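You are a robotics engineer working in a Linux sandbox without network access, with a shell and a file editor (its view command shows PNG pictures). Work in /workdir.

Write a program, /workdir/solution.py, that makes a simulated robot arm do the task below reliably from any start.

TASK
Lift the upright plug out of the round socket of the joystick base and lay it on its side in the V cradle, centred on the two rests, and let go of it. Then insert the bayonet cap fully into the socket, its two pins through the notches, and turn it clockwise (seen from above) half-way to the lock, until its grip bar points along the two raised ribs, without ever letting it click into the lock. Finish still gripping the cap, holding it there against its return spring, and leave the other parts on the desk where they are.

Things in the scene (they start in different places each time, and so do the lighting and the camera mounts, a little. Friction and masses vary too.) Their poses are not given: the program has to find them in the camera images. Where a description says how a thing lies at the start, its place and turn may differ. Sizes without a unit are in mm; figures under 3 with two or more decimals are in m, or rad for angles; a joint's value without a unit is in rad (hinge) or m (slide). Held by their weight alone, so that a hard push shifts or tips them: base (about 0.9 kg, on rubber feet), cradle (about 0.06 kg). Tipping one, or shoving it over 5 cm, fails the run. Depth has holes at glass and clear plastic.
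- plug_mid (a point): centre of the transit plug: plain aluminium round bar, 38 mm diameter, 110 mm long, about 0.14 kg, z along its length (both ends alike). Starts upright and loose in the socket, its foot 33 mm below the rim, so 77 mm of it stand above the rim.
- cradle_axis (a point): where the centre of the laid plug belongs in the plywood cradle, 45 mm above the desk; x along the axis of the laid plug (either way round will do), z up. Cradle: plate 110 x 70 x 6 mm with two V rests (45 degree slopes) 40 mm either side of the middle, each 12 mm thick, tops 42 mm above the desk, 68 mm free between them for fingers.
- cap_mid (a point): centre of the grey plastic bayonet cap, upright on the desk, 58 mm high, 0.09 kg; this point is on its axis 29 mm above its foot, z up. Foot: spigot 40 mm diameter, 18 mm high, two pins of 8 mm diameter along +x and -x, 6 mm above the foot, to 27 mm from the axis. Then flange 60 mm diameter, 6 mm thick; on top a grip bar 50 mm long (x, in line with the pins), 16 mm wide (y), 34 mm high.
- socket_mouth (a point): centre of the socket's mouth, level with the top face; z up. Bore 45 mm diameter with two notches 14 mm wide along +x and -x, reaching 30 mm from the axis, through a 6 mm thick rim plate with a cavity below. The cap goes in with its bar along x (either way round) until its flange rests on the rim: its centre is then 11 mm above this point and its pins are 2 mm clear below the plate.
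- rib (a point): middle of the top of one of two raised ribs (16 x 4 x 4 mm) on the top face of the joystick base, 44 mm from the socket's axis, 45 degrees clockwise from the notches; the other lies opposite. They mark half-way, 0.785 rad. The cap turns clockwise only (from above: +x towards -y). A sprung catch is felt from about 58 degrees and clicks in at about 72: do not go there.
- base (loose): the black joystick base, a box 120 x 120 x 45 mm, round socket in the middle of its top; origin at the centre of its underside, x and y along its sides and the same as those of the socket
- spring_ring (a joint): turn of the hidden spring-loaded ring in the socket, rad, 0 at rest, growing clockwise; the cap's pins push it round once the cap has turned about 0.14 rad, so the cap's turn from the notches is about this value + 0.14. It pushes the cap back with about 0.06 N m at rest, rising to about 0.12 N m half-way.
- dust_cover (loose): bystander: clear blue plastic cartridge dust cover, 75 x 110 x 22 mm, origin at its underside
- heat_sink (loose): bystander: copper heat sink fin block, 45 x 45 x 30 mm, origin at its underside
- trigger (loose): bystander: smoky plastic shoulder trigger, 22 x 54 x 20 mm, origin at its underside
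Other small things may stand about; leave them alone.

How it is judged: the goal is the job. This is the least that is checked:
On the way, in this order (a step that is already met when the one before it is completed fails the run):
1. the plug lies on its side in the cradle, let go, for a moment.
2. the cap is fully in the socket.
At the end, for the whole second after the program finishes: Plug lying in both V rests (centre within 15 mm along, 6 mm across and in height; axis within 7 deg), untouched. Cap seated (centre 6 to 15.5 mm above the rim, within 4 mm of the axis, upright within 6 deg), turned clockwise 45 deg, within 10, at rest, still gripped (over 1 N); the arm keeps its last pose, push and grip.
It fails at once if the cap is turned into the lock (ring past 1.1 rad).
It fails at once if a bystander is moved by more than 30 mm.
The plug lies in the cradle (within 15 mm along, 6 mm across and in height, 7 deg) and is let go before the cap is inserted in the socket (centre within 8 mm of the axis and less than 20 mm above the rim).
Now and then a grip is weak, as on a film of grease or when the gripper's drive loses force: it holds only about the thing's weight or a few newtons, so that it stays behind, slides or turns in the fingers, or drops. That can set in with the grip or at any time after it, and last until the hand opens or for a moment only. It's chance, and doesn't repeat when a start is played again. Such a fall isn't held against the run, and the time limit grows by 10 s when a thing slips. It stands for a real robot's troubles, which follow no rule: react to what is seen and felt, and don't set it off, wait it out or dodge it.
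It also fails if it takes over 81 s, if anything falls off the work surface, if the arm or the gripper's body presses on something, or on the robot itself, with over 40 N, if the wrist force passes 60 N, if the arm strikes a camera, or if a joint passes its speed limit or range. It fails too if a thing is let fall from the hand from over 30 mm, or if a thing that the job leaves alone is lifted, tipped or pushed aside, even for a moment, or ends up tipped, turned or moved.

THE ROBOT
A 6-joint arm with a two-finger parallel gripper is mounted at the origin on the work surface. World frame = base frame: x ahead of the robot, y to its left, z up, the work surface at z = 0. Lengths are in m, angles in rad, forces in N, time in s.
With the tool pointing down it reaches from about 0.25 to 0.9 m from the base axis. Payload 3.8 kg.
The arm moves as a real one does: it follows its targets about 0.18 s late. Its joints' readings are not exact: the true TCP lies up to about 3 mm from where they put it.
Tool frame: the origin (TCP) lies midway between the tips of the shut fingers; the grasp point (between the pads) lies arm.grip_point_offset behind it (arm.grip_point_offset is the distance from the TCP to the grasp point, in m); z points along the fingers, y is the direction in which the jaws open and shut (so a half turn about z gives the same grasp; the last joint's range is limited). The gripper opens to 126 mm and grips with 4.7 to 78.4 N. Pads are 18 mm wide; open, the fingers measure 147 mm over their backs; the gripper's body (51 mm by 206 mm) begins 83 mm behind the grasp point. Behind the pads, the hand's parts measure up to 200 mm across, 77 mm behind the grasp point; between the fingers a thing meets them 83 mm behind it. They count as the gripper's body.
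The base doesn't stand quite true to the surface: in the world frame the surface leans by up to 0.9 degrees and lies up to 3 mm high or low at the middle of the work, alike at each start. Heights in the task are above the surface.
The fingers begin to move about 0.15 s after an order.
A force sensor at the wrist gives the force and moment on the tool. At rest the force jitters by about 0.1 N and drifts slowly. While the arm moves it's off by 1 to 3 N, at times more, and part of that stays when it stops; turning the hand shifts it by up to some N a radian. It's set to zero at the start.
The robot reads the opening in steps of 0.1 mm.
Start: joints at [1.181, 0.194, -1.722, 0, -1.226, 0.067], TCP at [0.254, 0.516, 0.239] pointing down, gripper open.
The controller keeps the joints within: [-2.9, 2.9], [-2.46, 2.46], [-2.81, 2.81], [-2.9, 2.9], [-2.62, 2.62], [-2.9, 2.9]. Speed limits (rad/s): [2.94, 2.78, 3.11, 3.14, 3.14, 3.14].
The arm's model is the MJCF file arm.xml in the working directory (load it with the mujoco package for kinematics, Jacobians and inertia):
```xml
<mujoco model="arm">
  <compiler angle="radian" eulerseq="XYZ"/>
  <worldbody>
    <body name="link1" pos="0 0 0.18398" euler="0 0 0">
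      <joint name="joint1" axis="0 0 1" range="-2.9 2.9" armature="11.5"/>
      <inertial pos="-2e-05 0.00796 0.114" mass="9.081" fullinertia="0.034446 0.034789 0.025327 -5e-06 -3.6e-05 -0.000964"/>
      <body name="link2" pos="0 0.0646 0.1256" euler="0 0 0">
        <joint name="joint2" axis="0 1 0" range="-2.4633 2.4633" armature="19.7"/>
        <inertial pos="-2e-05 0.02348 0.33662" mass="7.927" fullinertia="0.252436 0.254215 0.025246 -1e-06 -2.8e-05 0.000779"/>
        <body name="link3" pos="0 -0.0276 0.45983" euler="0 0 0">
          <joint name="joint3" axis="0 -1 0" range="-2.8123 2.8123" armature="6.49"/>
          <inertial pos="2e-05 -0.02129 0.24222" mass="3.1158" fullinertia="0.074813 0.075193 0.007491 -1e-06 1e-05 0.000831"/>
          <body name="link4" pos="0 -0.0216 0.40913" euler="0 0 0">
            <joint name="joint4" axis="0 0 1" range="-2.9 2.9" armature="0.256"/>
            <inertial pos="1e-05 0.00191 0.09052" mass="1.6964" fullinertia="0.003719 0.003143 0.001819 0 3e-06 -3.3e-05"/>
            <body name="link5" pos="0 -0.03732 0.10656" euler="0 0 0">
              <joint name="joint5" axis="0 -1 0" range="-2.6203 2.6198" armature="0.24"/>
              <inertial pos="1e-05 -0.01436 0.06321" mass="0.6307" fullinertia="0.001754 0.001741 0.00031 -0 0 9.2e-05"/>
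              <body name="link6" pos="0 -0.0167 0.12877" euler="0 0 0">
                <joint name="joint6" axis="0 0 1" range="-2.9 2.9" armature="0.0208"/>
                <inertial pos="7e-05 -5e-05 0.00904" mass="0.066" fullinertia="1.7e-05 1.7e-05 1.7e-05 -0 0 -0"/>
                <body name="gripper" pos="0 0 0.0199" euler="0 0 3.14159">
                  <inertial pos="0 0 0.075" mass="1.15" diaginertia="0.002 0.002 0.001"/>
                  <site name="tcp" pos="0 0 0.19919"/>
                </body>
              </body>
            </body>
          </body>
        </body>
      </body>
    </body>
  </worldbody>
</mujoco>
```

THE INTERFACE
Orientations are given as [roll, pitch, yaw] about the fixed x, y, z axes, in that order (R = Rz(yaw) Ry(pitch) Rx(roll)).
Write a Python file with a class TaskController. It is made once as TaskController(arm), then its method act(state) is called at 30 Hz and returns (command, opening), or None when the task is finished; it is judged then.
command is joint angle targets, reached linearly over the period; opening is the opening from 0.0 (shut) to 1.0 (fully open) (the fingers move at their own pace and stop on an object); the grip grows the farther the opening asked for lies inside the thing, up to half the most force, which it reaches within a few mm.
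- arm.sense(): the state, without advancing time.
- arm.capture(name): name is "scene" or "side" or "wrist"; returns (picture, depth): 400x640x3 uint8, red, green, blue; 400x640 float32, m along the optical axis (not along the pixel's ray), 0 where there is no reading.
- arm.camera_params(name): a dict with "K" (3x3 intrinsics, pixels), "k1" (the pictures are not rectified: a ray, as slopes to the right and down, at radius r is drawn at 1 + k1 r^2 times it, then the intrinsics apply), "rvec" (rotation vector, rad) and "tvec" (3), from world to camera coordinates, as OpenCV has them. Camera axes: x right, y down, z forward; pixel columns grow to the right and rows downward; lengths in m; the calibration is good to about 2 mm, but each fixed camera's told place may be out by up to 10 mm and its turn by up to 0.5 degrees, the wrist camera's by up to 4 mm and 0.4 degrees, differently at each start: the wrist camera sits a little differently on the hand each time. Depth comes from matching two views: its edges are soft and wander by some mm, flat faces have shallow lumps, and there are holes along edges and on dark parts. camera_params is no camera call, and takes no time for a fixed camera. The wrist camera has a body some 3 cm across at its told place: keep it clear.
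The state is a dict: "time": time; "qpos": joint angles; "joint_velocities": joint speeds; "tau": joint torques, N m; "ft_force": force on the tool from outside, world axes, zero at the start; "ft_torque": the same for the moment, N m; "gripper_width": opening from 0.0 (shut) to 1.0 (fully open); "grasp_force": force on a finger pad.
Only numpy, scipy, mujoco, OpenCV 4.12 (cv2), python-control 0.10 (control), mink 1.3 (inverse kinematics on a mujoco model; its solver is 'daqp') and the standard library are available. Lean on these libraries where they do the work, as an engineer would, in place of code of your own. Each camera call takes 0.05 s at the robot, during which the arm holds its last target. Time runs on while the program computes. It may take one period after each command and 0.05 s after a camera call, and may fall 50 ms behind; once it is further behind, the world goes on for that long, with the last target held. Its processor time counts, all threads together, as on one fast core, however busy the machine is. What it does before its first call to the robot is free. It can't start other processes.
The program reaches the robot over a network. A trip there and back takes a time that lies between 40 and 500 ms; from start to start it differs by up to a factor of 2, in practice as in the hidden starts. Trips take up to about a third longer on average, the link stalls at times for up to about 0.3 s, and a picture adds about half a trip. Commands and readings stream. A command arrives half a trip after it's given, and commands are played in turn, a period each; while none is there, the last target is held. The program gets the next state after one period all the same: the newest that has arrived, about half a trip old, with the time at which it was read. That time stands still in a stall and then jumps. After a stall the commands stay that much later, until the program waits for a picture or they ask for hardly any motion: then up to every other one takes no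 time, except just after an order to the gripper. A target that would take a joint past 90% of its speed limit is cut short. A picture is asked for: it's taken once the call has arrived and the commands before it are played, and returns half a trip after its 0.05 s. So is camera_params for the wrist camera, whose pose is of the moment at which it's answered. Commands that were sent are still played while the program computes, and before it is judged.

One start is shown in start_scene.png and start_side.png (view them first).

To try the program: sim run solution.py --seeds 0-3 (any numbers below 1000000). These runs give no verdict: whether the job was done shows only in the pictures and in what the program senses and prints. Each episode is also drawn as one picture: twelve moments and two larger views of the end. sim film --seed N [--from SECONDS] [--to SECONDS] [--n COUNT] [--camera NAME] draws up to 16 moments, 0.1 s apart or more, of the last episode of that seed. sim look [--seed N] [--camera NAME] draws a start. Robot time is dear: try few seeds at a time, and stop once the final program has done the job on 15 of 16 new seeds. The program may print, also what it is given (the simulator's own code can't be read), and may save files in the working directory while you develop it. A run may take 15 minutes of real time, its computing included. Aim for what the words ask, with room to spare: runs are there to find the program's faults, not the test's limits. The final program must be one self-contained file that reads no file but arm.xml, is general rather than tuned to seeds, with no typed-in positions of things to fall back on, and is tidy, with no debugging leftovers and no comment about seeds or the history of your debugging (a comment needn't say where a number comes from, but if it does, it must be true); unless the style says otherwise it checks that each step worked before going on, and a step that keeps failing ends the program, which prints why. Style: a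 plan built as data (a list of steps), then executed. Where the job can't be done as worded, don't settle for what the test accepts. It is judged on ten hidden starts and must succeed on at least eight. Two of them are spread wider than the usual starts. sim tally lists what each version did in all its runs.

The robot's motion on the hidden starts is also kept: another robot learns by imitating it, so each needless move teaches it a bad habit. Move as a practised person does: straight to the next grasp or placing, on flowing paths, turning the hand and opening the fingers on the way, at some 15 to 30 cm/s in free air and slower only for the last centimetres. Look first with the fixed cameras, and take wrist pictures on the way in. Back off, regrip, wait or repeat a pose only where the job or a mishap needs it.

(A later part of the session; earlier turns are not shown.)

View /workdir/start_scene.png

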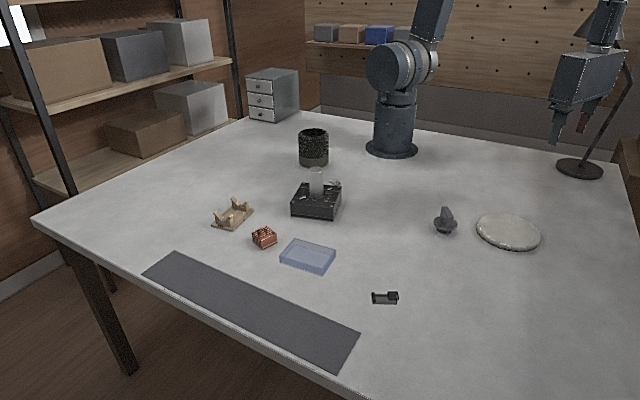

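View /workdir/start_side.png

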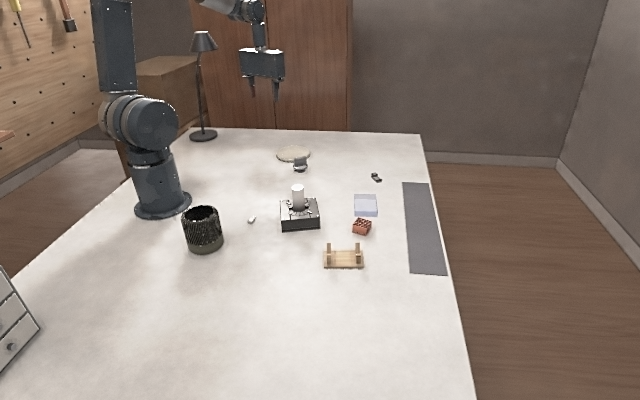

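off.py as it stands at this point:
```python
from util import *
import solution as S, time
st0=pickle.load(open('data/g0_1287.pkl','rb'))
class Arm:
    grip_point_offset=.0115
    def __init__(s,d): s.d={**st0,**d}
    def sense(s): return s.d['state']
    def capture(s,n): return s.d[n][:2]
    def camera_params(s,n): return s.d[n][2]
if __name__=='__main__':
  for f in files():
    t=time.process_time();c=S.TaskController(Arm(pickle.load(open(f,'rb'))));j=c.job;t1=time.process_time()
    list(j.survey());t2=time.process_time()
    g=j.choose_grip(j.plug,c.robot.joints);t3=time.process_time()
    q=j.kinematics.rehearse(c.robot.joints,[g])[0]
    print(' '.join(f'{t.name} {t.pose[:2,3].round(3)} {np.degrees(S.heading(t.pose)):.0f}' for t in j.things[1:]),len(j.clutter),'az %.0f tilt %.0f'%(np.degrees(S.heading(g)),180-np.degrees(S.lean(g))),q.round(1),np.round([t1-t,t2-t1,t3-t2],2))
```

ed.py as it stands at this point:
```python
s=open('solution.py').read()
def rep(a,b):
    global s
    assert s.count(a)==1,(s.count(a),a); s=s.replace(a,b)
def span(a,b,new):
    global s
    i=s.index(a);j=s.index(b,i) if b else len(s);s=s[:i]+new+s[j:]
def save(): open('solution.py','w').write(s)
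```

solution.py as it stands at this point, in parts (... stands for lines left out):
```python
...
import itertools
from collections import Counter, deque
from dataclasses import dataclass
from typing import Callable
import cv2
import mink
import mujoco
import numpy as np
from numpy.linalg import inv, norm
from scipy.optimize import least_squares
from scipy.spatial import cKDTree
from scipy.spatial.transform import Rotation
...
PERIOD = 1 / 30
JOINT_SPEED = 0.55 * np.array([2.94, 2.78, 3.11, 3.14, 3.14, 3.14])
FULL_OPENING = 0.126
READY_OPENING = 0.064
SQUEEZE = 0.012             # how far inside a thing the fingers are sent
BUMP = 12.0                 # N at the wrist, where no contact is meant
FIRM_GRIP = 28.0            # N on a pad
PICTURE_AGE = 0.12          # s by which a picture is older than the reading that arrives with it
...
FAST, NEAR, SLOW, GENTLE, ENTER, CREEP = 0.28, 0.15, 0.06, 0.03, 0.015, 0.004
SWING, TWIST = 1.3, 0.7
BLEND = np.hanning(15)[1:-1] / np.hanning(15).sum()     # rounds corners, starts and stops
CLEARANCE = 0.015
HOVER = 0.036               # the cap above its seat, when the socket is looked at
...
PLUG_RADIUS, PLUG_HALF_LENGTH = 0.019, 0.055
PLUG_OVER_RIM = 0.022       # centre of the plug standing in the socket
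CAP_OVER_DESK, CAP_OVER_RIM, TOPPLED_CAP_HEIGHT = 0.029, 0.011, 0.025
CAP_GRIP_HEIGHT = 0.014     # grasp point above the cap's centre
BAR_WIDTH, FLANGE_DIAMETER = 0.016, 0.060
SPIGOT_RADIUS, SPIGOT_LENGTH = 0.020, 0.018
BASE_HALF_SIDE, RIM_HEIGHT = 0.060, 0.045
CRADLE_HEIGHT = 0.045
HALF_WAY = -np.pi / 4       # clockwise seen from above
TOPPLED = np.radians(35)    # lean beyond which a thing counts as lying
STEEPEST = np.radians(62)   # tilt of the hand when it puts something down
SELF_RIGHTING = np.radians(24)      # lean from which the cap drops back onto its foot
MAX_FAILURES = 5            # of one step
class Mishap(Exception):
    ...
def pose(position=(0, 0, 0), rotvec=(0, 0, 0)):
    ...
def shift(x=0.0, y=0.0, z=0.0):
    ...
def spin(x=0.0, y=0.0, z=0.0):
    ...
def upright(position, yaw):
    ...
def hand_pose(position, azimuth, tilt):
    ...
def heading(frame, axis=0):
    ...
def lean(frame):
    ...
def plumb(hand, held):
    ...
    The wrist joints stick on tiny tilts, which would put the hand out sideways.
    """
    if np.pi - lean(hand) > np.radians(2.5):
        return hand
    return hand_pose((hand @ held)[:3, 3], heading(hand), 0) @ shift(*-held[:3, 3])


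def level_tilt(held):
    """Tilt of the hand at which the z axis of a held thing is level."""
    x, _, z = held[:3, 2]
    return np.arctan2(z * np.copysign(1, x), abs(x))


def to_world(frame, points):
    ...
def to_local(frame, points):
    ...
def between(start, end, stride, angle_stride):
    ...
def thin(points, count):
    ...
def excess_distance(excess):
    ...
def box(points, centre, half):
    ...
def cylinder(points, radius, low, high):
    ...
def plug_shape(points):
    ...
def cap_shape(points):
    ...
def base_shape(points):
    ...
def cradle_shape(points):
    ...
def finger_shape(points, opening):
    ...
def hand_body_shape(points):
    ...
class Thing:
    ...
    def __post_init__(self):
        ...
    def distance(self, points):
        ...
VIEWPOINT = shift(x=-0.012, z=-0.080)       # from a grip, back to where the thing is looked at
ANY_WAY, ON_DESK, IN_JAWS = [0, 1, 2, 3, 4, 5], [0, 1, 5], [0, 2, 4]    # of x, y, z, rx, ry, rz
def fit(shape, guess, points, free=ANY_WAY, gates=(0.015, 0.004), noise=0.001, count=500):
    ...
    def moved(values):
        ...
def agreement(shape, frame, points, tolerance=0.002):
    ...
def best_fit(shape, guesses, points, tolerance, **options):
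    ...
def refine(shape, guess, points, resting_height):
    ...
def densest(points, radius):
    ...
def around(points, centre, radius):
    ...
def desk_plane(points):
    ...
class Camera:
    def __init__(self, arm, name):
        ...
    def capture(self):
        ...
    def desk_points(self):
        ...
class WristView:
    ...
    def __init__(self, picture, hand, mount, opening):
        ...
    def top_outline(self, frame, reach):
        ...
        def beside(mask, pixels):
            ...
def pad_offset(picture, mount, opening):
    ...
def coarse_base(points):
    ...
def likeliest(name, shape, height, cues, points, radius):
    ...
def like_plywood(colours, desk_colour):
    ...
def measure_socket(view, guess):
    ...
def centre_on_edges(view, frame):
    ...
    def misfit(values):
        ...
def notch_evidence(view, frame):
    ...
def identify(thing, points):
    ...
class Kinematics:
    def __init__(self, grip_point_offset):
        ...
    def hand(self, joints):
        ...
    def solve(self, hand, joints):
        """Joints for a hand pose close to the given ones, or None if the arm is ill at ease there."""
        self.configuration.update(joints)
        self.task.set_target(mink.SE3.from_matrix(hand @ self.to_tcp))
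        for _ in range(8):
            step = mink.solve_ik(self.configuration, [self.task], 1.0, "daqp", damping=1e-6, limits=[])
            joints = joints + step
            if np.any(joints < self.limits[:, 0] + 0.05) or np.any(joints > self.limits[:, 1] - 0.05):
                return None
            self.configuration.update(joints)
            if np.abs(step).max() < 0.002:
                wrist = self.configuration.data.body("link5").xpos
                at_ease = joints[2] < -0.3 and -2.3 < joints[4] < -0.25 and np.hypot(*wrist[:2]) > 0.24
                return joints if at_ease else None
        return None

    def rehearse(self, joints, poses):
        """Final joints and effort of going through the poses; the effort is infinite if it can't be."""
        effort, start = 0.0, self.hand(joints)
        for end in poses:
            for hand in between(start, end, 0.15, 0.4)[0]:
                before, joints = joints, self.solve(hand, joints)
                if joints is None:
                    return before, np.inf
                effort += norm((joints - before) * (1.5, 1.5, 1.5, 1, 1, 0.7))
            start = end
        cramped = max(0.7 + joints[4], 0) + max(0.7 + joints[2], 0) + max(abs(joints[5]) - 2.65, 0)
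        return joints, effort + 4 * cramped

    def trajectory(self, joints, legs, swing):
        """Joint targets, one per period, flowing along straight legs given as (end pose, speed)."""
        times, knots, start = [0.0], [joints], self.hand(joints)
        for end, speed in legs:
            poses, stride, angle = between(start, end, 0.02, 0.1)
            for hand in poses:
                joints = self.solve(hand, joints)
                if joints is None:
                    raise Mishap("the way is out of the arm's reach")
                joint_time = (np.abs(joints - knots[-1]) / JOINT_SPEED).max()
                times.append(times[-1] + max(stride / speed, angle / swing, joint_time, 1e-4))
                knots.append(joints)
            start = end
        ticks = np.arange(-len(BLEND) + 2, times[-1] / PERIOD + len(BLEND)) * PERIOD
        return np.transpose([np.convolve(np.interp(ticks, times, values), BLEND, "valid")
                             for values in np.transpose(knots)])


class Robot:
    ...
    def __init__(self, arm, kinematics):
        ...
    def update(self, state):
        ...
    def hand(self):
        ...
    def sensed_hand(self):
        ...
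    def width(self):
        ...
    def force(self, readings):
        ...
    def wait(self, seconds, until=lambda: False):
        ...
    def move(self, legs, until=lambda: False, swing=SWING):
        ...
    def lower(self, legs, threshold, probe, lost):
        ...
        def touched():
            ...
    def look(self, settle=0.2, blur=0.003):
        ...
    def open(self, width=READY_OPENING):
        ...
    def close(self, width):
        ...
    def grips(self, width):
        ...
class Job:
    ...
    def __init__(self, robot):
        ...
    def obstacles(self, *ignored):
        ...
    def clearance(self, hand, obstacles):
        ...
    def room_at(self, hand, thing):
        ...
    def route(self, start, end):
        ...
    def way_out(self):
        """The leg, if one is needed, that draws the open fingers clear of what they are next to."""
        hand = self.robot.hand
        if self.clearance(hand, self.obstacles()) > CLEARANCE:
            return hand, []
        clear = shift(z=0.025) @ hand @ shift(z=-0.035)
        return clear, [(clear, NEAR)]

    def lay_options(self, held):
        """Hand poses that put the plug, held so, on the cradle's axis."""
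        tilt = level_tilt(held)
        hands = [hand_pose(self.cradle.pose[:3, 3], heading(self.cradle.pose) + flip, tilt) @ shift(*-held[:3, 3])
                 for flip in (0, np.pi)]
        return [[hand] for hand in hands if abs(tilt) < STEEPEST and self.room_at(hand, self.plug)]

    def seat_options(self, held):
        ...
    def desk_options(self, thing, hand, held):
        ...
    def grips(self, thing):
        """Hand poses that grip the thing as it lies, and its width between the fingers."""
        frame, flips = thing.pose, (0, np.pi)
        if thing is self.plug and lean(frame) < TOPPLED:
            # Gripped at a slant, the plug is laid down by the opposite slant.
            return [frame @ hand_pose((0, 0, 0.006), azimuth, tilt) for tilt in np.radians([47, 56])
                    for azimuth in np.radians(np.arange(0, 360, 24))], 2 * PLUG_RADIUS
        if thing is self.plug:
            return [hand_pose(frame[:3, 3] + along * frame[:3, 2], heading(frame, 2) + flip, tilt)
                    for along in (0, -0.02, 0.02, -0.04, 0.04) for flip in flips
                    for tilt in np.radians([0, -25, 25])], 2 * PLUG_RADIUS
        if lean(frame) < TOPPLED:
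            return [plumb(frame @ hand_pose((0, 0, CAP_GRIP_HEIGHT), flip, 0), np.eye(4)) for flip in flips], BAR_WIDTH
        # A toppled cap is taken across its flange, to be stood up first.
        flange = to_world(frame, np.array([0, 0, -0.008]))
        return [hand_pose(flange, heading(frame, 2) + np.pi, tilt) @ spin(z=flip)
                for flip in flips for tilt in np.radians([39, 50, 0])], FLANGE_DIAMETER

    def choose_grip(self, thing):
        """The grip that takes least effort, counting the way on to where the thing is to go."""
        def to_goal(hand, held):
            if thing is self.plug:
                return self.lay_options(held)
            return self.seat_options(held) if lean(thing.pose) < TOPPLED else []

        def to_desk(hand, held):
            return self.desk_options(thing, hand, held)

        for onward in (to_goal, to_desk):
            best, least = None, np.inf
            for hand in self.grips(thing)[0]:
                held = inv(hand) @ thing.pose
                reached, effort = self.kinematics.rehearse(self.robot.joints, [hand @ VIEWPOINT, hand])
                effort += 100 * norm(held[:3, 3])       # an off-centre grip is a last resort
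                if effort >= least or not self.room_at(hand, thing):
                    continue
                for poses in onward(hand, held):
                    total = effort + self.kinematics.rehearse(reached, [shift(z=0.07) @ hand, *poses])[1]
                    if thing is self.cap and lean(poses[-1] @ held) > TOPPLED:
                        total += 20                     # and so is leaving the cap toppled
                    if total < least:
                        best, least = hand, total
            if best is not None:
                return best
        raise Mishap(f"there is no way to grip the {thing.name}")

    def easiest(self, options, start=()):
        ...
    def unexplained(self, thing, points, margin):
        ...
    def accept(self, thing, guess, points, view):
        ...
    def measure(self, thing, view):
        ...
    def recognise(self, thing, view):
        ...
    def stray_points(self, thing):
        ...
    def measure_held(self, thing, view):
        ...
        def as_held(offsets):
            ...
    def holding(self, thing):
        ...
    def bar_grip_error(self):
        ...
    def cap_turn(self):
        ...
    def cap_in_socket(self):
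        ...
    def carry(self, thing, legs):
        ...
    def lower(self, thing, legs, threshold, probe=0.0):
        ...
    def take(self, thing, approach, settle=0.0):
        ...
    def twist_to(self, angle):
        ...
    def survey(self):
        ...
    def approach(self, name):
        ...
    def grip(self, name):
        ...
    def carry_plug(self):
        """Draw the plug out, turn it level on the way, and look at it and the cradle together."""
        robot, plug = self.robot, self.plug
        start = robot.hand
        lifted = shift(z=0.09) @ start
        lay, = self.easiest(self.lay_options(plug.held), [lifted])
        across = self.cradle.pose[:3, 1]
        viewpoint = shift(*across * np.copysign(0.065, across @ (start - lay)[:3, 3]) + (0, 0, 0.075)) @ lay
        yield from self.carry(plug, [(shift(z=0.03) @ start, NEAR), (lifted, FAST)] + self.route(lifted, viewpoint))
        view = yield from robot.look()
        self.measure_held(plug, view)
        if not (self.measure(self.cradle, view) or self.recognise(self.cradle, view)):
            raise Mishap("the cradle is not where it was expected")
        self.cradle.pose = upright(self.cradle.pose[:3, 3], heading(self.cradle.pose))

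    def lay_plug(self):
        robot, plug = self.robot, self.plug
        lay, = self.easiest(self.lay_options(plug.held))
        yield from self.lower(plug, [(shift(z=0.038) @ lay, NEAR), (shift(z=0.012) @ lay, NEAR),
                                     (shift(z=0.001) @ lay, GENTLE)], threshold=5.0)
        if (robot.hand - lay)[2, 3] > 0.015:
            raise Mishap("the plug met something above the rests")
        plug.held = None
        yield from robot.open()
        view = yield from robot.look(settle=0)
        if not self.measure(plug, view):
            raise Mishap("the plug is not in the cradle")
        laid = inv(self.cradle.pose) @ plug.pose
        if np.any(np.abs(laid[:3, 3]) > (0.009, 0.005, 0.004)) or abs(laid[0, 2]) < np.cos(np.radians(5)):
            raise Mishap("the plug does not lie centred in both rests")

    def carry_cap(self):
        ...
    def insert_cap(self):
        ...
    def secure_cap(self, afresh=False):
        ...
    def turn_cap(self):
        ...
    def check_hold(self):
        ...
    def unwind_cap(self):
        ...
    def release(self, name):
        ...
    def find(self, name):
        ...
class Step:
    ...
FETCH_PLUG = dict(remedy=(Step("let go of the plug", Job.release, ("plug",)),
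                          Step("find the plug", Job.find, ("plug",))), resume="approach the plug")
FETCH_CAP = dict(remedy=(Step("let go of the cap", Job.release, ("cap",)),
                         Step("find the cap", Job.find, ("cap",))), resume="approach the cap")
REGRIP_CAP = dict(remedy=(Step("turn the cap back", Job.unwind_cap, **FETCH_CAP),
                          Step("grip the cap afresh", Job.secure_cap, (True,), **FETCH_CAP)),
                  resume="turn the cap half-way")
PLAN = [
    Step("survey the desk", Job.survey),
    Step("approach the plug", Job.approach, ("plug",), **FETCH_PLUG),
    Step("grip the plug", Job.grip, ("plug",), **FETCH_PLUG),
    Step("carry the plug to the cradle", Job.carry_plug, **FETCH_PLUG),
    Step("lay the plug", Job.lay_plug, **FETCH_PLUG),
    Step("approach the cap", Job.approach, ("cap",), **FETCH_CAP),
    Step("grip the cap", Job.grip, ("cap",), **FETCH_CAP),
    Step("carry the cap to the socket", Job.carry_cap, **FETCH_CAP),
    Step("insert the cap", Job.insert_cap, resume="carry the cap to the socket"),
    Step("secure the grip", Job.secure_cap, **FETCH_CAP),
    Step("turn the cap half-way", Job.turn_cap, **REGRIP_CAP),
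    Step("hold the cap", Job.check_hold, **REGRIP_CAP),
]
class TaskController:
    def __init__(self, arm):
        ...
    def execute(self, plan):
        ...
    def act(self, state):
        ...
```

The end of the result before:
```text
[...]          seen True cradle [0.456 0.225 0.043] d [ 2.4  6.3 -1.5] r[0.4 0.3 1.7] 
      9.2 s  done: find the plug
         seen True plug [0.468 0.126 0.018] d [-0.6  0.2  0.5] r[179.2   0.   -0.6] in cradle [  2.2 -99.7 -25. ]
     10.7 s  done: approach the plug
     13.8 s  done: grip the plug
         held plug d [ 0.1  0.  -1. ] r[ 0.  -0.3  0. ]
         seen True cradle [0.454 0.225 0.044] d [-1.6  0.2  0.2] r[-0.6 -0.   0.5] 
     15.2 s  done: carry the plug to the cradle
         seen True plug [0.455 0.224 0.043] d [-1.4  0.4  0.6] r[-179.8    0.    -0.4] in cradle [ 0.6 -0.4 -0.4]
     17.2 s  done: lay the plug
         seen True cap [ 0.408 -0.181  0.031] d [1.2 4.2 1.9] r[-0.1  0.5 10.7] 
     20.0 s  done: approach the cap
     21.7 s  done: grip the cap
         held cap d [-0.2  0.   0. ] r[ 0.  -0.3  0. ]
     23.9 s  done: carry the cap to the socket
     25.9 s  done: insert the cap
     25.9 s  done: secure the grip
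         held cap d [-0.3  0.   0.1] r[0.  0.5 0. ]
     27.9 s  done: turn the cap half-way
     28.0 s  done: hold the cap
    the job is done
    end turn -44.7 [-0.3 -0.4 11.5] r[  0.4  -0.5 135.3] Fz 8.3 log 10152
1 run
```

```bash
cd /workdir; cat > wide.py <<'E'
from off import *
import io,contextlib,sys
rng=np.random.default_rng(1)
d=pickle.load(open(files()[0],'rb'));c0=S.TaskController(Arm(d));list(c0.job.survey());cl=c0.job.clutter;cl=cl[(cl[:,0]<.35)]
def look(s,settle=.2,blur=0):
    yield from s.wait(settle);return None
S.Robot.look=look;S.Job.measure=lambda *a:True
def mh(j,t,v): t.pose=j.robot.hand@t.held
S.Job.measure_held=mh;S.measure_socket=S.centre_on_edges=lambda v,g:g
S.fit=lambda s,g,p:g
class V: points=None
def look(s,settle=.2,blur=0):
    yield from s.wait(settle);return V
S.Robot.look=look
bad=0;Ts=[];gap=[]
for it in range(int(sys.argv[1])):
    while 1:
        b=[rng.uniform(.41,.73),rng.uniform(-.2,.2)];sg=rng.choice([-1,1]);cr=[rng.uniform(.32,.71),sg*rng.uniform(.12,.4)];cp=[rng.uniform(.32,.71),-sg*rng.uniform(.12,.4)]
        P=np.array([b,cr,cp]);
        if S.norm(P[0]-P[1])>.15 and S.norm(P[0]-P[2])>.14 and S.cKDTree(cl[:,:2]).query(P)[0].min()>.08:break
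    c=S.TaskController(Arm(d));j=c.job;j.clutter=cl
    cy=rng.uniform(-1,1)*float(sys.argv[2])
    j.base.pose=S.upright((*b,.045),rng.uniform(-3,3));j.plug.pose=S.upright((*b,.067),0);j.cradle.pose=S.upright((*cr,.045),cy);j.cap.pose=S.upright((*cp,.029),rng.uniform(-3,3))
    c.program=c.execute(S.PLAN[1:]);st=dict(d['state']);out=io.StringIO();n=0;mg=1
    with contextlib.redirect_stdout(out):
      try:
        while n<2500:
            r=c.act(st)
            if r is None:break
            n+=1;w=r[1]*.126;g=0
            for W in(.038,.016):
                if abs(w-(W-.012))<1e-4:w=W;g=39
            st=dict(st,qpos=r[0],gripper_width=w/.126,grasp_force=g,time=n/30)
            if n%3==0: mg=min(mg,S.hand_body_shape(S.to_local(c.robot.hand,j.obstacles())).min())
      except Exception as e: print('could EXC',repr(e))
    o=out.getvalue();Ts.append(n/30);gap.append(mg)
    if 'could' in o: bad+=1;print(np.round(P,2).tolist(),round(np.degrees(cy)),[l for l in o.split('\n') if 'could' in l][0])
print(bad,np.percentile(Ts,[10,50,100]),np.sort(gap)[:5])
E
OMP_NUM_THREADS=1 python wide.py 100 0.7 > w1.txt & OMP_NUM_THREADS=1 python wide.py 100 1.57 > w2.txt; wait; cat w1.txt w2.txt
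```

```text
[[0.57, 0.18], [0.69, -0.21], [0.49, 0.35]] -7  19.1 s  could not insert the cap: the cap did not go fully in
[[0.65, 0.02], [0.45, -0.34], [0.44, 0.25]] -29  19.4 s  could not insert the cap: the cap did not go fully in
[[0.49, 0.1], [0.51, -0.39], [0.7, 0.32]] 3  19.6 s  could not insert the cap: the cap did not go fully in
[[0.72, 0.01], [0.37, -0.29], [0.62, 0.29]] 33  19.4 s  could not insert the cap: the cap did not go fully in
[[0.57, 0.0], [0.61, 0.16], [0.64, -0.31]] 23  18.9 s  could not insert the cap: the cap did not go fully in
[[0.47, -0.17], [0.66, -0.37], [0.5, 0.2]] -40  19.6 s  could not insert the cap: the cap did not go fully in
[[0.68, -0.09], [0.4, 0.3], [0.63, -0.39]] -28  19.7 s  could not insert the cap: the cap did not go fully in
[[0.55, 0.04], [0.58, 0.38], [0.64, -0.37]] 13  20.2 s  could not insert the cap: the cap did not go fully in
[[0.44, 0.05], [0.47, -0.32], [0.58, 0.24]] 29  19.0 s  could not insert the cap: the cap did not go fully in
[[0.52, 0.02], [0.71, 0.19], [0.42, -0.14]] -19  18.0 s  could not insert the cap: the cap did not go fully in
[[0.45, -0.05], [0.48, -0.31], [0.5, 0.28]] 27  19.4 s  could not insert the cap: the cap did not go fully in
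[[0.55, -0.05], [0.4, -0.2], [0.44, 0.21]] 6  18.9 s  could not insert the cap: the cap did not go fully in
[[0.66, 0.1], [0.55, -0.38], [0.59, 0.26]] -34  19.8 s  could not insert the cap: the cap did not go fully in
[[0.45, 0.0], [0.44, -0.34], [0.52, 0.16]] 37  18.7 s  could not insert the cap: the cap did not go fully in
[[0.68, -0.15], [0.61, 0.17], [0.47, -0.18]] 27  18.8 s  could not insert the cap: the cap did not go fully in
[[0.61, 0.08], [0.44, 0.23], [0.69, -0.18]] 39  18.9 s  could not insert the cap: the cap did not go fully in
[[0.61, -0.05], [0.33, 0.25], [0.47, -0.25]] -30  18.4 s  could not insert the cap: the cap did not go fully in
[[0.53, 0.12], [0.56, 0.36], [0.61, -0.29]] -17  19.5 s  could not insert the cap: the cap did not go fully in
[[0.47, 0.01], [0.5, 0.39], [0.69, -0.34]] 14  20.2 s  could not insert the cap: the cap did not go fully in
[[0.5, -0.16], [0.61, -0.3], [0.56, 0.13]] -6  18.7 s  could not insert the cap: the cap did not go fully in
[[0.65, -0.06], [0.47, 0.21], [0.66, -0.24]] -34  18.5 s  could not insert the cap: the cap did not go fully in
[[0.42, 0.12], [0.68, 0.31], [0.59, -0.17]] -38  18.5 s  could not insert the cap: the cap did not go fully in
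[[0.5, 0.02], [0.51, -0.24], [0.54, 0.39]] -3  19.5 s  could not insert the cap: the cap did not go fully in
[[0.53, 0.02], [0.56, 0.19], [0.48, -0.39]] 12  19.7 s  could not insert the cap: the cap did not go fully in
[[0.58, -0.01], [0.4, -0.34], [0.43, 0.38]] 1  20.0 s  could not insert the cap: the cap did not go fully in
[[0.57, -0.05], [0.56, 0.26], [0.33, -0.35]] -36  19.3 s  could not insert the cap: the cap did not go fully in
[[0.71, 0.07], [0.49, -0.24], [0.57, 0.23]] 14  18.2 s  could not insert the cap: the cap did not go fully in
[[0.58, -0.03], [0.37, -0.39], [0.59, 0.35]] -11  20.0 s  could not insert the cap: the cap did not go fully in
[[0.72, -0.12], [0.47, 0.29], [0.42, -0.15]] -2  19.1 s  could not insert the cap: the cap did not go fully in
[[0.73, -0.04], [0.44, -0.35], [0.5, 0.2]] -17  19.1 s  could not insert the cap: the cap did not go fully in
[[0.62, -0.09], [0.4, -0.21], [0.53, 0.23]] -12  18.8 s  could not insert the cap: the cap did not go fully in
[[0.61, -0.18], [0.36, 0.18], [0.71, -0.32]] 30  19.5 s  could not insert the cap: the cap did not go fully in
[[0.55, -0.03], [0.44, 0.26], [0.42, -0.23]] 3  19.5 s  could not insert the cap: the cap did not go fully in
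[[0.54, -0.01], [0.63, 0.3], [0.54, -0.36]] -24  19.3 s  could not insert the cap: the cap did not go fully in
[[0.7, 0.14], [0.41, 0.17], [0.68, -0.16]] 21  18.2 s  could not insert the cap: the cap did not go fully in
[[0.72, -0.09], [0.6, -0.39], [0.62, 0.32]] 18  20.4 s  could not insert the cap: the cap did not go fully in
[[0.66, -0.19], [0.44, 0.27], [0.46, -0.37]] -23  20.1 s  could not insert the cap: the cap did not go fully in
[[0.71, 0.15], [0.37, -0.34], [0.58, 0.24]] -38  19.0 s  could not insert the cap: the cap did not go fully in
[[0.51, 0.09], [0.44, -0.31], [0.53, 0.37]] 19  19.5 s  could not insert the cap: the cap did not go fully in
[[0.56, 0.15], [0.49, -0.27], [0.49, 0.29]] 0  19.2 s  could not insert the cap: the cap did not go fully in
[[0.52, 0.04], [0.6, -0.16], [0.45, 0.38]] 37  19.4 s  could not insert the cap: the cap did not go fully in
[[0.67, 0.17], [0.6, 0.31], [0.6, -0.28]] 23  19.4 s  could not insert the cap: the cap did not go fully in
[[0.44, 0.16], [0.61, 0.17], [0.64, -0.2]] 11  19.0 s  could not insert the cap: the cap did not go fully in
[[0.45, 0.01], [0.53, -0.26], [0.4, 0.24]] 30  18.9 s  could not insert the cap: the cap did not go fully in
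[[0.71, -0.11], [0.51, 0.34], [0.46, -0.27]] -11  19.4 s  could not insert the cap: the cap did not go fully in
[[0.61, 0.19], [0.61, 0.35], [0.67, -0.2]] 39  19.1 s  could not insert the cap: the cap did not go fully in
[[0.49, -0.19], [0.62, -0.39], [0.41, 0.17]] -12  19.6 s  could not insert the cap: the cap did not go fully in
[[0.53, 0.02], [0.66, 0.38], [0.68, -0.29]] 0  19.6 s  could not insert the cap: the cap did not go fully in
[[0.46, -0.12], [0.56, 0.35], [0.41, -0.29]] 2  19.1 s  could not insert the cap: the cap did not go fully in
[[0.67, -0.11], [0.51, -0.15], [0.52, 0.34]] 40  20.0 s  could not insert the cap: the cap did not go fully in
[[0.6, -0.05], [0.52, 0.34], [0.67, -0.39]] -11  19.7 s  could not insert the cap: the cap did not go fully in
[[0.56, -0.06], [0.56, -0.3], [0.49, 0.37]] 27  20.1 s  could not insert the cap: the cap did not go fully in
[[0.64, -0.03], [0.43, 0.3], [0.69, -0.35]] -17  19.4 s  could not insert the cap: the cap did not go fully in
[[0.64, 0.15], [0.66, -0.24], [0.43, 0.22]] 40  18.4 s  could not insert the cap: the cap did not go fully in
[[0.52, -0.07], [0.44, 0.33], [0.46, -0.2]] -9  18.4 s  could not insert the cap: the cap did not go fully in
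[[0.69, 0.15], [0.5, 0.31], [0.66, -0.23]] 17  18.9 s  could not insert the cap: the cap did not go fully in
[[0.6, -0.17], [0.61, 0.16], [0.55, -0.35]] -25  18.6 s  could not insert the cap: the cap did not go fully in
[[0.64, 0.15], [0.43, 0.31], [0.68, -0.13]] 26  18.4 s  could not insert the cap: the cap did not go fully in
[[0.62, 0.12], [0.5, -0.38], [0.35, 0.16]] 38  19.0 s  could not insert the cap: the cap did not go fully in
[[0.72, -0.09], [0.67, -0.37], [0.33, 0.12]] -14   9.0 s  could not approach the cap: the way is out of the arm's reach
[[0.56, -0.09], [0.7, -0.23], [0.4, 0.24]] 18   8.7 s  could not approach the cap: there is no way to grip the cap
[[0.55, -0.09], [0.36, -0.33], [0.45, 0.13]] -29  19.0 s  could not insert the cap: the cap did not go fully in
[[0.48, 0.08], [0.58, -0.3], [0.32, 0.26]] 18  19.3 s  could not insert the cap: the cap did not go fully in
[[0.69, 0.1], [0.68, -0.24], [0.33, 0.17]] -17  18.8 s  could not insert the cap: the cap did not go fully in
[[0.58, -0.1], [0.61, -0.36], [0.66, 0.22]] 17  19.2 s  could not insert the cap: the cap did not go fully in
[[0.63, -0.06], [0.68, -0.36], [0.44, 0.13]] 22  18.8 s  could not insert the cap: the cap did not go fully in
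[[0.59, 0.07], [0.44, 0.36], [0.48, -0.16]] -39  18.8 s  could not insert the cap: the cap did not go fully in
[[0.45, -0.11], [0.47, -0.37], [0.45, 0.25]] -2  19.5 s  could not insert the cap: the cap did not go fully in
[[0.73, 0.18], [0.44, -0.3], [0.46, 0.35]] -29  19.5 s  could not insert the cap: the cap did not go fully in
[[0.56, 0.04], [0.36, 0.2], [0.69, -0.3]] -11  19.2 s  could not insert the cap: the cap did not go fully in
[[0.66, 0.13], [0.41, 0.3], [0.53, -0.28]] -23  18.8 s  could not insert the cap: the cap did not go fully in
[[0.52, 0.1], [0.34, -0.39], [0.4, 0.25]] 34  18.8 s  could not insert the cap: the cap did not go fully in
[[0.71, 0.05], [0.49, 0.14], [0.46, -0.36]] -16  19.1 s  could not insert the cap: the cap did not go fully in
[[0.49, 0.02], [0.43, 0.25], [0.54, -0.22]] -22  18.3 s  could not insert the cap: the cap did not go fully in
[[0.71, -0.19], [0.66, 0.39], [0.53, -0.39]] 16   9.5 s  could not approach the cap: the way is out of the arm's reach
[[0.56, 0.07], [0.6, 0.26], [0.58, -0.38]] -21  19.6 s  could not insert the cap: the cap did not go fully in
[[0.43, 0.05], [0.57, -0.4], [0.55, 0.23]] 32  19.3 s  could not insert the cap: the cap did not go fully in
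[[0.65, -0.14], [0.65, 0.22], [0.41, -0.37]] -34  19.4 s  could not insert the cap: the cap did not go fully in
[[0.48, -0.0], [0.51, -0.39], [0.61, 0.25]] 5  19.3 s  could not insert the cap: the cap did not go fully in
[[0.58, -0.13], [0.59, 0.18], [0.54, -0.35]] 12  19.7 s  could not insert the cap: the cap did not go fully in
[[0.48, -0.08], [0.63, -0.3], [0.34, 0.25]] -25  19.4 s  could not insert the cap: the cap did not go fully in
[[0.59, 0.09], [0.59, -0.35], [0.43, 0.18]] 20  19.0 s  could not insert the cap: the cap did not go fully in
[[0.71, 0.07], [0.6, -0.4], [0.41, 0.29]] -31  20.7 s  could not insert the cap: the cap did not go fully in
[[0.67, 0.05], [0.63, 0.39], [0.68, -0.35]] -5  19.9 s  could not insert the cap: the cap did not go fully in
[[0.7, -0.09], [0.7, 0.2], [0.42, -0.21]] -1  19.1 s  could not insert the cap: the cap did not go fully in
[[0.69, 0.17], [0.49, -0.24], [0.64, 0.3]] -7  18.8 s  could not insert the cap: the cap did not go fully in
[[0.71, -0.12], [0.37, 0.23], [0.52, -0.23]] -1  18.8 s  could not insert the cap: the cap did not go fully in
[[0.42, -0.18], [0.54, -0.29], [0.66, 0.37]] 39  20.9 s  could not insert the cap: the cap did not go fully in
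[[0.52, 0.03], [0.48, -0.33], [0.53, 0.39]] 28  19.9 s  could not insert the cap: the cap did not go fully in
[[0.68, 0.04], [0.7, 0.24], [0.39, -0.13]] 22  19.3 s  could not insert the cap: the cap did not go fully in
[[0.59, 0.1], [0.41, 0.26], [0.61, -0.18]] -33  18.0 s  could not insert the cap: the cap did not go fully in
[[0.66, -0.12], [0.33, 0.3], [0.45, -0.18]] -24  18.9 s  could not insert the cap: the cap did not go fully in
[[0.71, 0.03], [0.68, 0.37], [0.51, -0.28]] 3   8.7 s  could not approach the cap: the way is out of the arm's reach
[[0.46, 0.02], [0.59, 0.34], [0.53, -0.3]] 26  19.7 s  could not insert the cap: the cap did not go fully in
[[0.68, -0.17], [0.33, 0.16], [0.33, -0.36]] -14  19.7 s  could not insert the cap: the cap did not go fully in
[[0.63, 0.17], [0.51, 0.32], [0.66, -0.15]] -2  18.3 s  could not insert the cap: the cap did not go fully in
[[0.51, -0.19], [0.69, 0.33], [0.47, -0.37]] 21   9.2 s  could not approach the cap: the way is out of the arm's reach
[[0.7, -0.02], [0.38, -0.15], [0.46, 0.18]] -35  18.1 s  could not insert the cap: the cap did not go fully in
[[0.57, -0.07], [0.51, 0.31], [0.55, -0.33]] -13  19.5 s  could not insert the cap: the cap did not go fully in
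[[0.5, 0.02], [0.47, -0.3], [0.41, 0.25]] -40  19.0 s  could not insert the cap: the cap did not go fully in
100 [37.3267 38.2333 39.9667] [0.021  0.0297 0.0297 0.0297 0.0297]
[[0.57, 0.18], [0.69, -0.21], [0.49, 0.35]] -16  19.2 s  could not insert the cap: the cap did not go fully in
[[0.65, 0.02], [0.45, -0.34], [0.44, 0.25]] -66  19.2 s  could not insert the cap: the cap did not go fully in
[[0.49, 0.1], [0.51, -0.39], [0.7, 0.32]] 7  19.5 s  could not insert the cap: the cap did not go fully in
[[0.72, 0.01], [0.37, -0.29], [0.62, 0.29]] 75  20.5 s  could not insert the cap: the cap did not go fully in
[[0.57, 0.0], [0.61, 0.16], [0.64, -0.31]] 52  19.3 s  could not insert the cap: the cap did not go fully in
[[0.47, -0.17], [0.66, -0.37], [0.5, 0.2]] -89  20.0 s  could not insert the cap: the cap did not go fully in
[[0.68, -0.09], [0.4, 0.3], [0.63, -0.39]] -63  19.7 s  could not insert the cap: the cap did not go fully in
[[0.55, 0.04], [0.58, 0.38], [0.64, -0.37]] 29  20.3 s  could not insert the cap: the cap did not go fully in
[[0.44, 0.05], [0.47, -0.32], [0.58, 0.24]] 66  19.2 s  could not insert the cap: the cap did not go fully in
[[0.52, 0.02], [0.71, 0.19], [0.42, -0.14]] -44  17.8 s  could not insert the cap: the cap did not go fully in
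[[0.45, -0.05], [0.48, -0.31], [0.5, 0.28]] 61  19.7 s  could not insert the cap: the cap did not go fully in
[[0.55, -0.05], [0.4, -0.2], [0.44, 0.21]] 14  18.9 s  could not insert the cap: the cap did not go fully in
[[0.66, 0.1], [0.55, -0.38], [0.59, 0.26]] -76  19.4 s  could not insert the cap: the cap did not go fully in
[[0.45, 0.0], [0.44, -0.34], [0.52, 0.16]] 84  19.1 s  could not insert the cap: the cap did not go fully in
[[0.68, -0.15], [0.61, 0.17], [0.47, -0.18]] 61  19.1 s  could not insert the cap: the cap did not go fully in
[[0.61, 0.08], [0.44, 0.23], [0.69, -0.18]] 88  19.0 s  could not insert the cap: the cap did not go fully in
[[0.61, -0.05], [0.33, 0.25], [0.47, -0.25]] -67  18.3 s  could not insert the cap: the cap did not go fully in
[[0.53, 0.12], [0.56, 0.36], [0.61, -0.29]] -38  19.4 s  could not insert the cap: the cap did not go fully in
[[0.47, 0.01], [0.5, 0.39], [0.69, -0.34]] 31  20.4 s  could not insert the cap: the cap did not go fully in
[[0.5, -0.16], [0.61, -0.3], [0.56, 0.13]] -13  18.7 s  could not insert the cap: the cap did not go fully in
[[0.65, -0.06], [0.47, 0.21], [0.66, -0.24]] -75  19.7 s  could not insert the cap: the cap did not go fully in
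[[0.42, 0.12], [0.68, 0.31], [0.59, -0.17]] -86  17.9 s  could not insert the cap: the cap did not go fully in
[[0.5, 0.02], [0.51, -0.24], [0.54, 0.39]] -8  19.5 s  could not insert the cap: the cap did not go fully in
[[0.53, 0.02], [0.56, 0.19], [0.48, -0.39]] 27  19.8 s  could not insert the cap: the cap did not go fully in
[[0.58, -0.01], [0.4, -0.34], [0.43, 0.38]] 3  20.0 s  could not insert the cap: the cap did not go fully in
[[0.57, -0.05], [0.56, 0.26], [0.33, -0.35]] -81  19.1 s  could not insert the cap: the cap did not go fully in
[[0.71, 0.07], [0.49, -0.24], [0.57, 0.23]] 32  18.2 s  could not insert the cap: the cap did not go fully in
[[0.58, -0.03], [0.37, -0.39], [0.59, 0.35]] -26  19.9 s  could not insert the cap: the cap did not go fully in
[[0.72, -0.12], [0.47, 0.29], [0.42, -0.15]] -4  19.1 s  could not insert the cap: the cap did not go fully in
[[0.73, -0.04], [0.44, -0.35], [0.5, 0.2]] -38  19.0 s  could not insert the cap: the cap did not go fully in
[[0.62, -0.09], [0.4, -0.21], [0.53, 0.23]] -27  18.7 s  could not insert the cap: the cap did not go fully in
[[0.61, -0.18], [0.36, 0.18], [0.71, -0.32]] 66  19.9 s  could not insert the cap: the cap did not go fully in
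[[0.55, -0.03], [0.44, 0.26], [0.42, -0.23]] 6  19.6 s  could not insert the cap: the cap did not go fully in
[[0.54, -0.01], [0.63, 0.3], [0.54, -0.36]] -54  19.1 s  could not insert the cap: the cap did not go fully in
[[0.7, 0.14], [0.41, 0.17], [0.68, -0.16]] 46  18.4 s  could not insert the cap: the cap did not go fully in
[[0.72, -0.09], [0.6, -0.39], [0.62, 0.32]] 40  20.6 s  could not insert the cap: the cap did not go fully in
[[0.66, -0.19], [0.44, 0.27], [0.46, -0.37]] -53  20.1 s  could not insert the cap: the cap did not go fully in
[[0.71, 0.15], [0.37, -0.34], [0.58, 0.24]] -85  19.4 s  could not insert the cap: the cap did not go fully in
[[0.51, 0.09], [0.44, -0.31], [0.53, 0.37]] 42  19.7 s  could not insert the cap: the cap did not go fully in
[[0.56, 0.15], [0.49, -0.27], [0.49, 0.29]] 0  19.2 s  could not insert the cap: the cap did not go fully in
[[0.52, 0.04], [0.6, -0.16], [0.45, 0.38]] 84  19.8 s  could not insert the cap: the cap did not go fully in
[[0.67, 0.17], [0.6, 0.31], [0.6, -0.28]] 52  19.7 s  could not insert the cap: the cap did not go fully in
[[0.44, 0.16], [0.61, 0.17], [0.64, -0.2]] 24  19.3 s  could not insert the cap: the cap did not go fully in
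[[0.45, 0.01], [0.53, -0.26], [0.4, 0.24]] 67  19.1 s  could not insert the cap: the cap did not go fully in
[[0.71, -0.11], [0.51, 0.34], [0.46, -0.27]] -24  19.4 s  could not insert the cap: the cap did not go fully in
[[0.61, 0.19], [0.61, 0.35], [0.67, -0.2]] 88  18.4 s  could not insert the cap: the cap did not go fully in
[[0.49, -0.19], [0.62, -0.39], [0.41, 0.17]] -27  19.6 s  could not insert the cap: the cap did not go fully in
[[0.53, 0.02], [0.66, 0.38], [0.68, -0.29]] 0  19.6 s  could not insert the cap: the cap did not go fully in
[[0.46, -0.12], [0.56, 0.35], [0.41, -0.29]] 5  19.1 s  could not insert the cap: the cap did not go fully in
[[0.67, -0.11], [0.51, -0.15], [0.52, 0.34]] 90  20.1 s  could not insert the cap: the cap did not go fully in
[[0.6, -0.05], [0.52, 0.34], [0.67, -0.39]] -24  19.6 s  could not insert the cap: the cap did not go fully in
[[0.56, -0.06], [0.56, -0.3], [0.49, 0.37]] 60  20.3 s  could not insert the cap: the cap did not go fully in
[[0.64, -0.03], [0.43, 0.3], [0.69, -0.35]] -39  19.2 s  could not insert the cap: the cap did not go fully in
[[0.64, 0.15], [0.66, -0.24], [0.43, 0.22]] 89  18.7 s  could not insert the cap: the cap did not go fully in
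[[0.52, -0.07], [0.44, 0.33], [0.46, -0.2]] -20  18.2 s  could not insert the cap: the cap did not go fully in
[[0.69, 0.15], [0.5, 0.31], [0.66, -0.23]] 38  19.1 s  could not insert the cap: the cap did not go fully in
[[0.6, -0.17], [0.61, 0.16], [0.55, -0.35]] -55  18.4 s  could not insert the cap: the cap did not go fully in
[[0.64, 0.15], [0.43, 0.31], [0.68, -0.13]] 58  18.8 s  could not insert the cap: the cap did not go fully in
[[0.62, 0.12], [0.5, -0.38], [0.35, 0.16]] 85  19.3 s  could not insert the cap: the cap did not go fully in
[[0.72, -0.09], [0.67, -0.37], [0.33, 0.12]] -31   4.6 s  could not carry the plug to the cradle: the way is out of the arm's reach
[[0.56, -0.09], [0.7, -0.23], [0.4, 0.24]] 39   8.4 s  could not approach the cap: there is no way to grip the cap
[[0.55, -0.09], [0.36, -0.33], [0.45, 0.13]] -66  18.9 s  could not insert the cap: the cap did not go fully in
[[0.48, 0.08], [0.58, -0.3], [0.32, 0.26]] 41  19.4 s  could not insert the cap: the cap did not go fully in
[[0.69, 0.1], [0.68, -0.24], [0.33, 0.17]] -38  18.7 s  could not insert the cap: the cap did not go fully in
[[0.58, -0.1], [0.61, -0.36], [0.66, 0.22]] 38  19.5 s  could not insert the cap: the cap did not go fully in
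[[0.63, -0.06], [0.68, -0.36], [0.44, 0.13]] 48  19.3 s  could not insert the cap: the cap did not go fully in
[[0.59, 0.07], [0.44, 0.36], [0.48, -0.16]] -88  19.1 s  could not insert the cap: the cap did not go fully in
[[0.45, -0.11], [0.47, -0.37], [0.45, 0.25]] -3  19.5 s  could not insert the cap: the cap did not go fully in
[[0.73, 0.18], [0.44, -0.3], [0.46, 0.35]] -65  19.8 s  could not insert the cap: the cap did not go fully in
[[0.56, 0.04], [0.36, 0.2], [0.69, -0.3]] -24  19.1 s  could not insert the cap: the cap did not go fully in
[[0.66, 0.13], [0.41, 0.3], [0.53, -0.28]] -51  18.7 s  could not insert the cap: the cap did not go fully in
[[0.52, 0.1], [0.34, -0.39], [0.4, 0.25]] 76  19.2 s  could not insert the cap: the cap did not go fully in
[[0.71, 0.05], [0.49, 0.14], [0.46, -0.36]] -36  18.9 s  could not insert the cap: the cap did not go fully in
[[0.49, 0.02], [0.43, 0.25], [0.54, -0.22]] -50  18.1 s  could not insert the cap: the cap did not go fully in
[[0.71, -0.19], [0.66, 0.39], [0.53, -0.39]] 37   4.9 s  could not carry the plug to the cradle: the way is out of the arm's reach
[[0.56, 0.07], [0.6, 0.26], [0.58, -0.38]] -48  19.4 s  could not insert the cap: the cap did not go fully in
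[[0.43, 0.05], [0.57, -0.4], [0.55, 0.23]] 72  20.0 s  could not insert the cap: the cap did not go fully in
[[0.65, -0.14], [0.65, 0.22], [0.41, -0.37]] -76  19.2 s  could not insert the cap: the cap did not go fully in
[[0.48, -0.0], [0.51, -0.39], [0.61, 0.25]] 11  19.4 s  could not insert the cap: the cap did not go fully in
[[0.58, -0.13], [0.59, 0.18], [0.54, -0.35]] 28  19.9 s  could not insert the cap: the cap did not go fully in
[[0.48, -0.08], [0.63, -0.3], [0.34, 0.25]] -56  19.4 s  could not insert the cap: the cap did not go fully in
[[0.59, 0.09], [0.59, -0.35], [0.43, 0.18]] 44  19.2 s  could not insert the cap: the cap did not go fully in
[[0.71, 0.07], [0.6, -0.4], [0.41, 0.29]] -71  20.1 s  could not insert the cap: the cap did not go fully in
[[0.67, 0.05], [0.63, 0.39], [0.68, -0.35]] -12  19.8 s  could not insert the cap: the cap did not go fully in
[[0.7, -0.09], [0.7, 0.2], [0.42, -0.21]] -3  19.1 s  could not insert the cap: the cap did not go fully in
[[0.69, 0.17], [0.49, -0.24], [0.64, 0.3]] -17  19.0 s  could not insert the cap: the cap did not go fully in
[[0.71, -0.12], [0.37, 0.23], [0.52, -0.23]] -3  18.8 s  could not insert the cap: the cap did not go fully in
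[[0.42, -0.18], [0.54, -0.29], [0.66, 0.37]] 88  20.4 s  could not insert the cap: the cap did not go fully in
[[0.52, 0.03], [0.48, -0.33], [0.53, 0.39]] 64  20.2 s  could not insert the cap: the cap did not go fully in
[[0.68, 0.04], [0.7, 0.24], [0.39, -0.13]] 48  19.5 s  could not insert the cap: the cap did not go fully in
[[0.59, 0.1], [0.41, 0.26], [0.61, -0.18]] -73  19.5 s  could not insert the cap: the cap did not go fully in
[[0.66, -0.12], [0.33, 0.3], [0.45, -0.18]] -54  18.9 s  could not insert the cap: the cap did not go fully in
[[0.71, 0.03], [0.68, 0.37], [0.51, -0.28]] 6   8.8 s  could not approach the cap: the way is out of the arm's reach
[[0.46, 0.02], [0.59, 0.34], [0.53, -0.3]] 59  20.1 s  could not insert the cap: the cap did not go fully in
[[0.68, -0.17], [0.33, 0.16], [0.33, -0.36]] -31  19.7 s  could not insert the cap: the cap did not go fully in
[[0.63, 0.17], [0.51, 0.32], [0.66, -0.15]] -5  18.2 s  could not insert the cap: the cap did not go fully in
[[0.51, -0.19], [0.69, 0.33], [0.47, -0.37]] 47  19.6 s  could not insert the cap: the cap did not go fully in
[[0.7, -0.02], [0.38, -0.15], [0.46, 0.18]] -78  19.6 s  could not insert the cap: the cap did not go fully in
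[[0.57, -0.07], [0.51, 0.31], [0.55, -0.33]] -30  19.3 s  could not insert the cap: the cap did not go fully in
[[0.5, 0.02], [0.47, -0.3], [0.41, 0.25]] -90  19.0 s  could not insert the cap: the cap did not go fully in
100 [37.33   38.3667 39.6333] [0.0179 0.021  0.0271 0.0297 0.0297]
```

```bash
cd /workdir; python - <<'E'
from ed import *
rep("joints[2] < -0.3 and -2.3 < joints[4] < -0.25","joints[2] < -0.2 and -2.3 < joints[4] < -0.2")
span("        effort, start = 0.0","    def trajectory",'''        effort, cramp, start = 0.0, 0.0, self.hand(joints)
        for end in poses:
            for hand in between(start, end, 0.12, 0.4)[0]:
                before, joints = joints, self.solve(hand, joints)
                if joints is None:
                    return before, np.inf
                effort += norm((joints - before) * (1.5, 1.5, 1.5, 1, 1, 0.7))
                # Nearness to a stretched elbow, a straight wrist, or the last joint's limit.
                cramp = max(cramp, 0.7 + joints[2], 0.7 + joints[4], abs(joints[5]) - 2.65)
            start = end
        return joints, effort + 6 * cramp

''')
rep("np.radians([47, 56])","np.radians([47, 55, 63])")
rep('''        clear = shift(z=0.025) @ hand @ shift(z=-0.035)
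        return clear, [(clear, NEAR)]
''','''        return drawn_back(hand), [(drawn_back(hand), NEAR)]
''')
rep('''def level_tilt(''','''def drawn_back(hand):
    return shift(z=0.025) @ hand @ shift(z=-0.035)


def level_tilt(''')
rep('''"""Hand poses that put the plug, held so, on the cradle's axis."""''','''"""Hand poses that put the plug, held so, on the cradle's axis and then leave it."""''')
rep("return [[hand] for hand in hands if abs(tilt)","return [[hand, drawn_back(hand)] for hand in hands if abs(tilt)")
rep("lay, = self.easiest(self.lay_options(plug.held), [lifted])","lay, _ = self.easiest(self.lay_options(plug.held), [lifted])")
rep("lay, = self.easiest(self.lay_options(plug.held))","lay, _ = self.easiest(self.lay_options(plug.held))")
rep("        for onward in (to_goal, to_desk):","        start, _ = self.way_out()\n        for onward in (to_goal, to_desk):")
rep("[hand @ VIEWPOINT, hand])","[start, hand @ VIEWPOINT, hand])")
save()
E
sed -i "s/            st=dict(st,qpos/            fz=10.*(j.cap.held is not None and (c.robot.hand@j.cap.held)[2,3]<.0562 and S.norm((c.robot.hand-j.base.pose)[:2,3])<.01)\n            st=dict(st,ft_force=np.array([0,0,fz]),qpos/" wide.py
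OMP_NUM_THREADS=1 python wide.py 150 0.7 > w1.txt & OMP_NUM_THREADS=1 python wide.py 150 1.57 > w2.txt; wait; tail -n 15 w1.txt w2.txt; OMP_NUM_THREADS=1 python off.py | cut -d' ' -f10- | grep -o 'az.*'
```

```text
==> w1.txt <==
[[0.56, -0.09], [0.7, -0.23], [0.4, 0.24]] 18   8.5 s  could not approach the cap: there is no way to grip the cap
[[0.45, -0.2], [0.63, 0.37], [0.35, -0.3]] -36   9.2 s  could not approach the cap: there is no way to grip the cap
2 [18.1667 19.0167 20.7   ] [0.021  0.0297 0.0297 0.0297 0.0297]

==> w2.txt <==
[[0.56, -0.09], [0.7, -0.23], [0.4, 0.24]] 39   8.4 s  could not approach the cap: there is no way to grip the cap
[[0.45, -0.2], [0.63, 0.37], [0.35, -0.3]] -80   9.3 s  could not approach the cap: there is no way to grip the cap
2 [18.1967 19.0667 20.8   ] [0.0179 0.021  0.0252 0.0297 0.0297]
Traceback (most recent call last):
  File "/workdir/off.py", line 14, in <module>
    g=j.choose_grip(j.plug,c.robot.joints);t3=time.process_time()
TypeError: Job.choose_grip() takes 2 positional arguments but 3 were given
```

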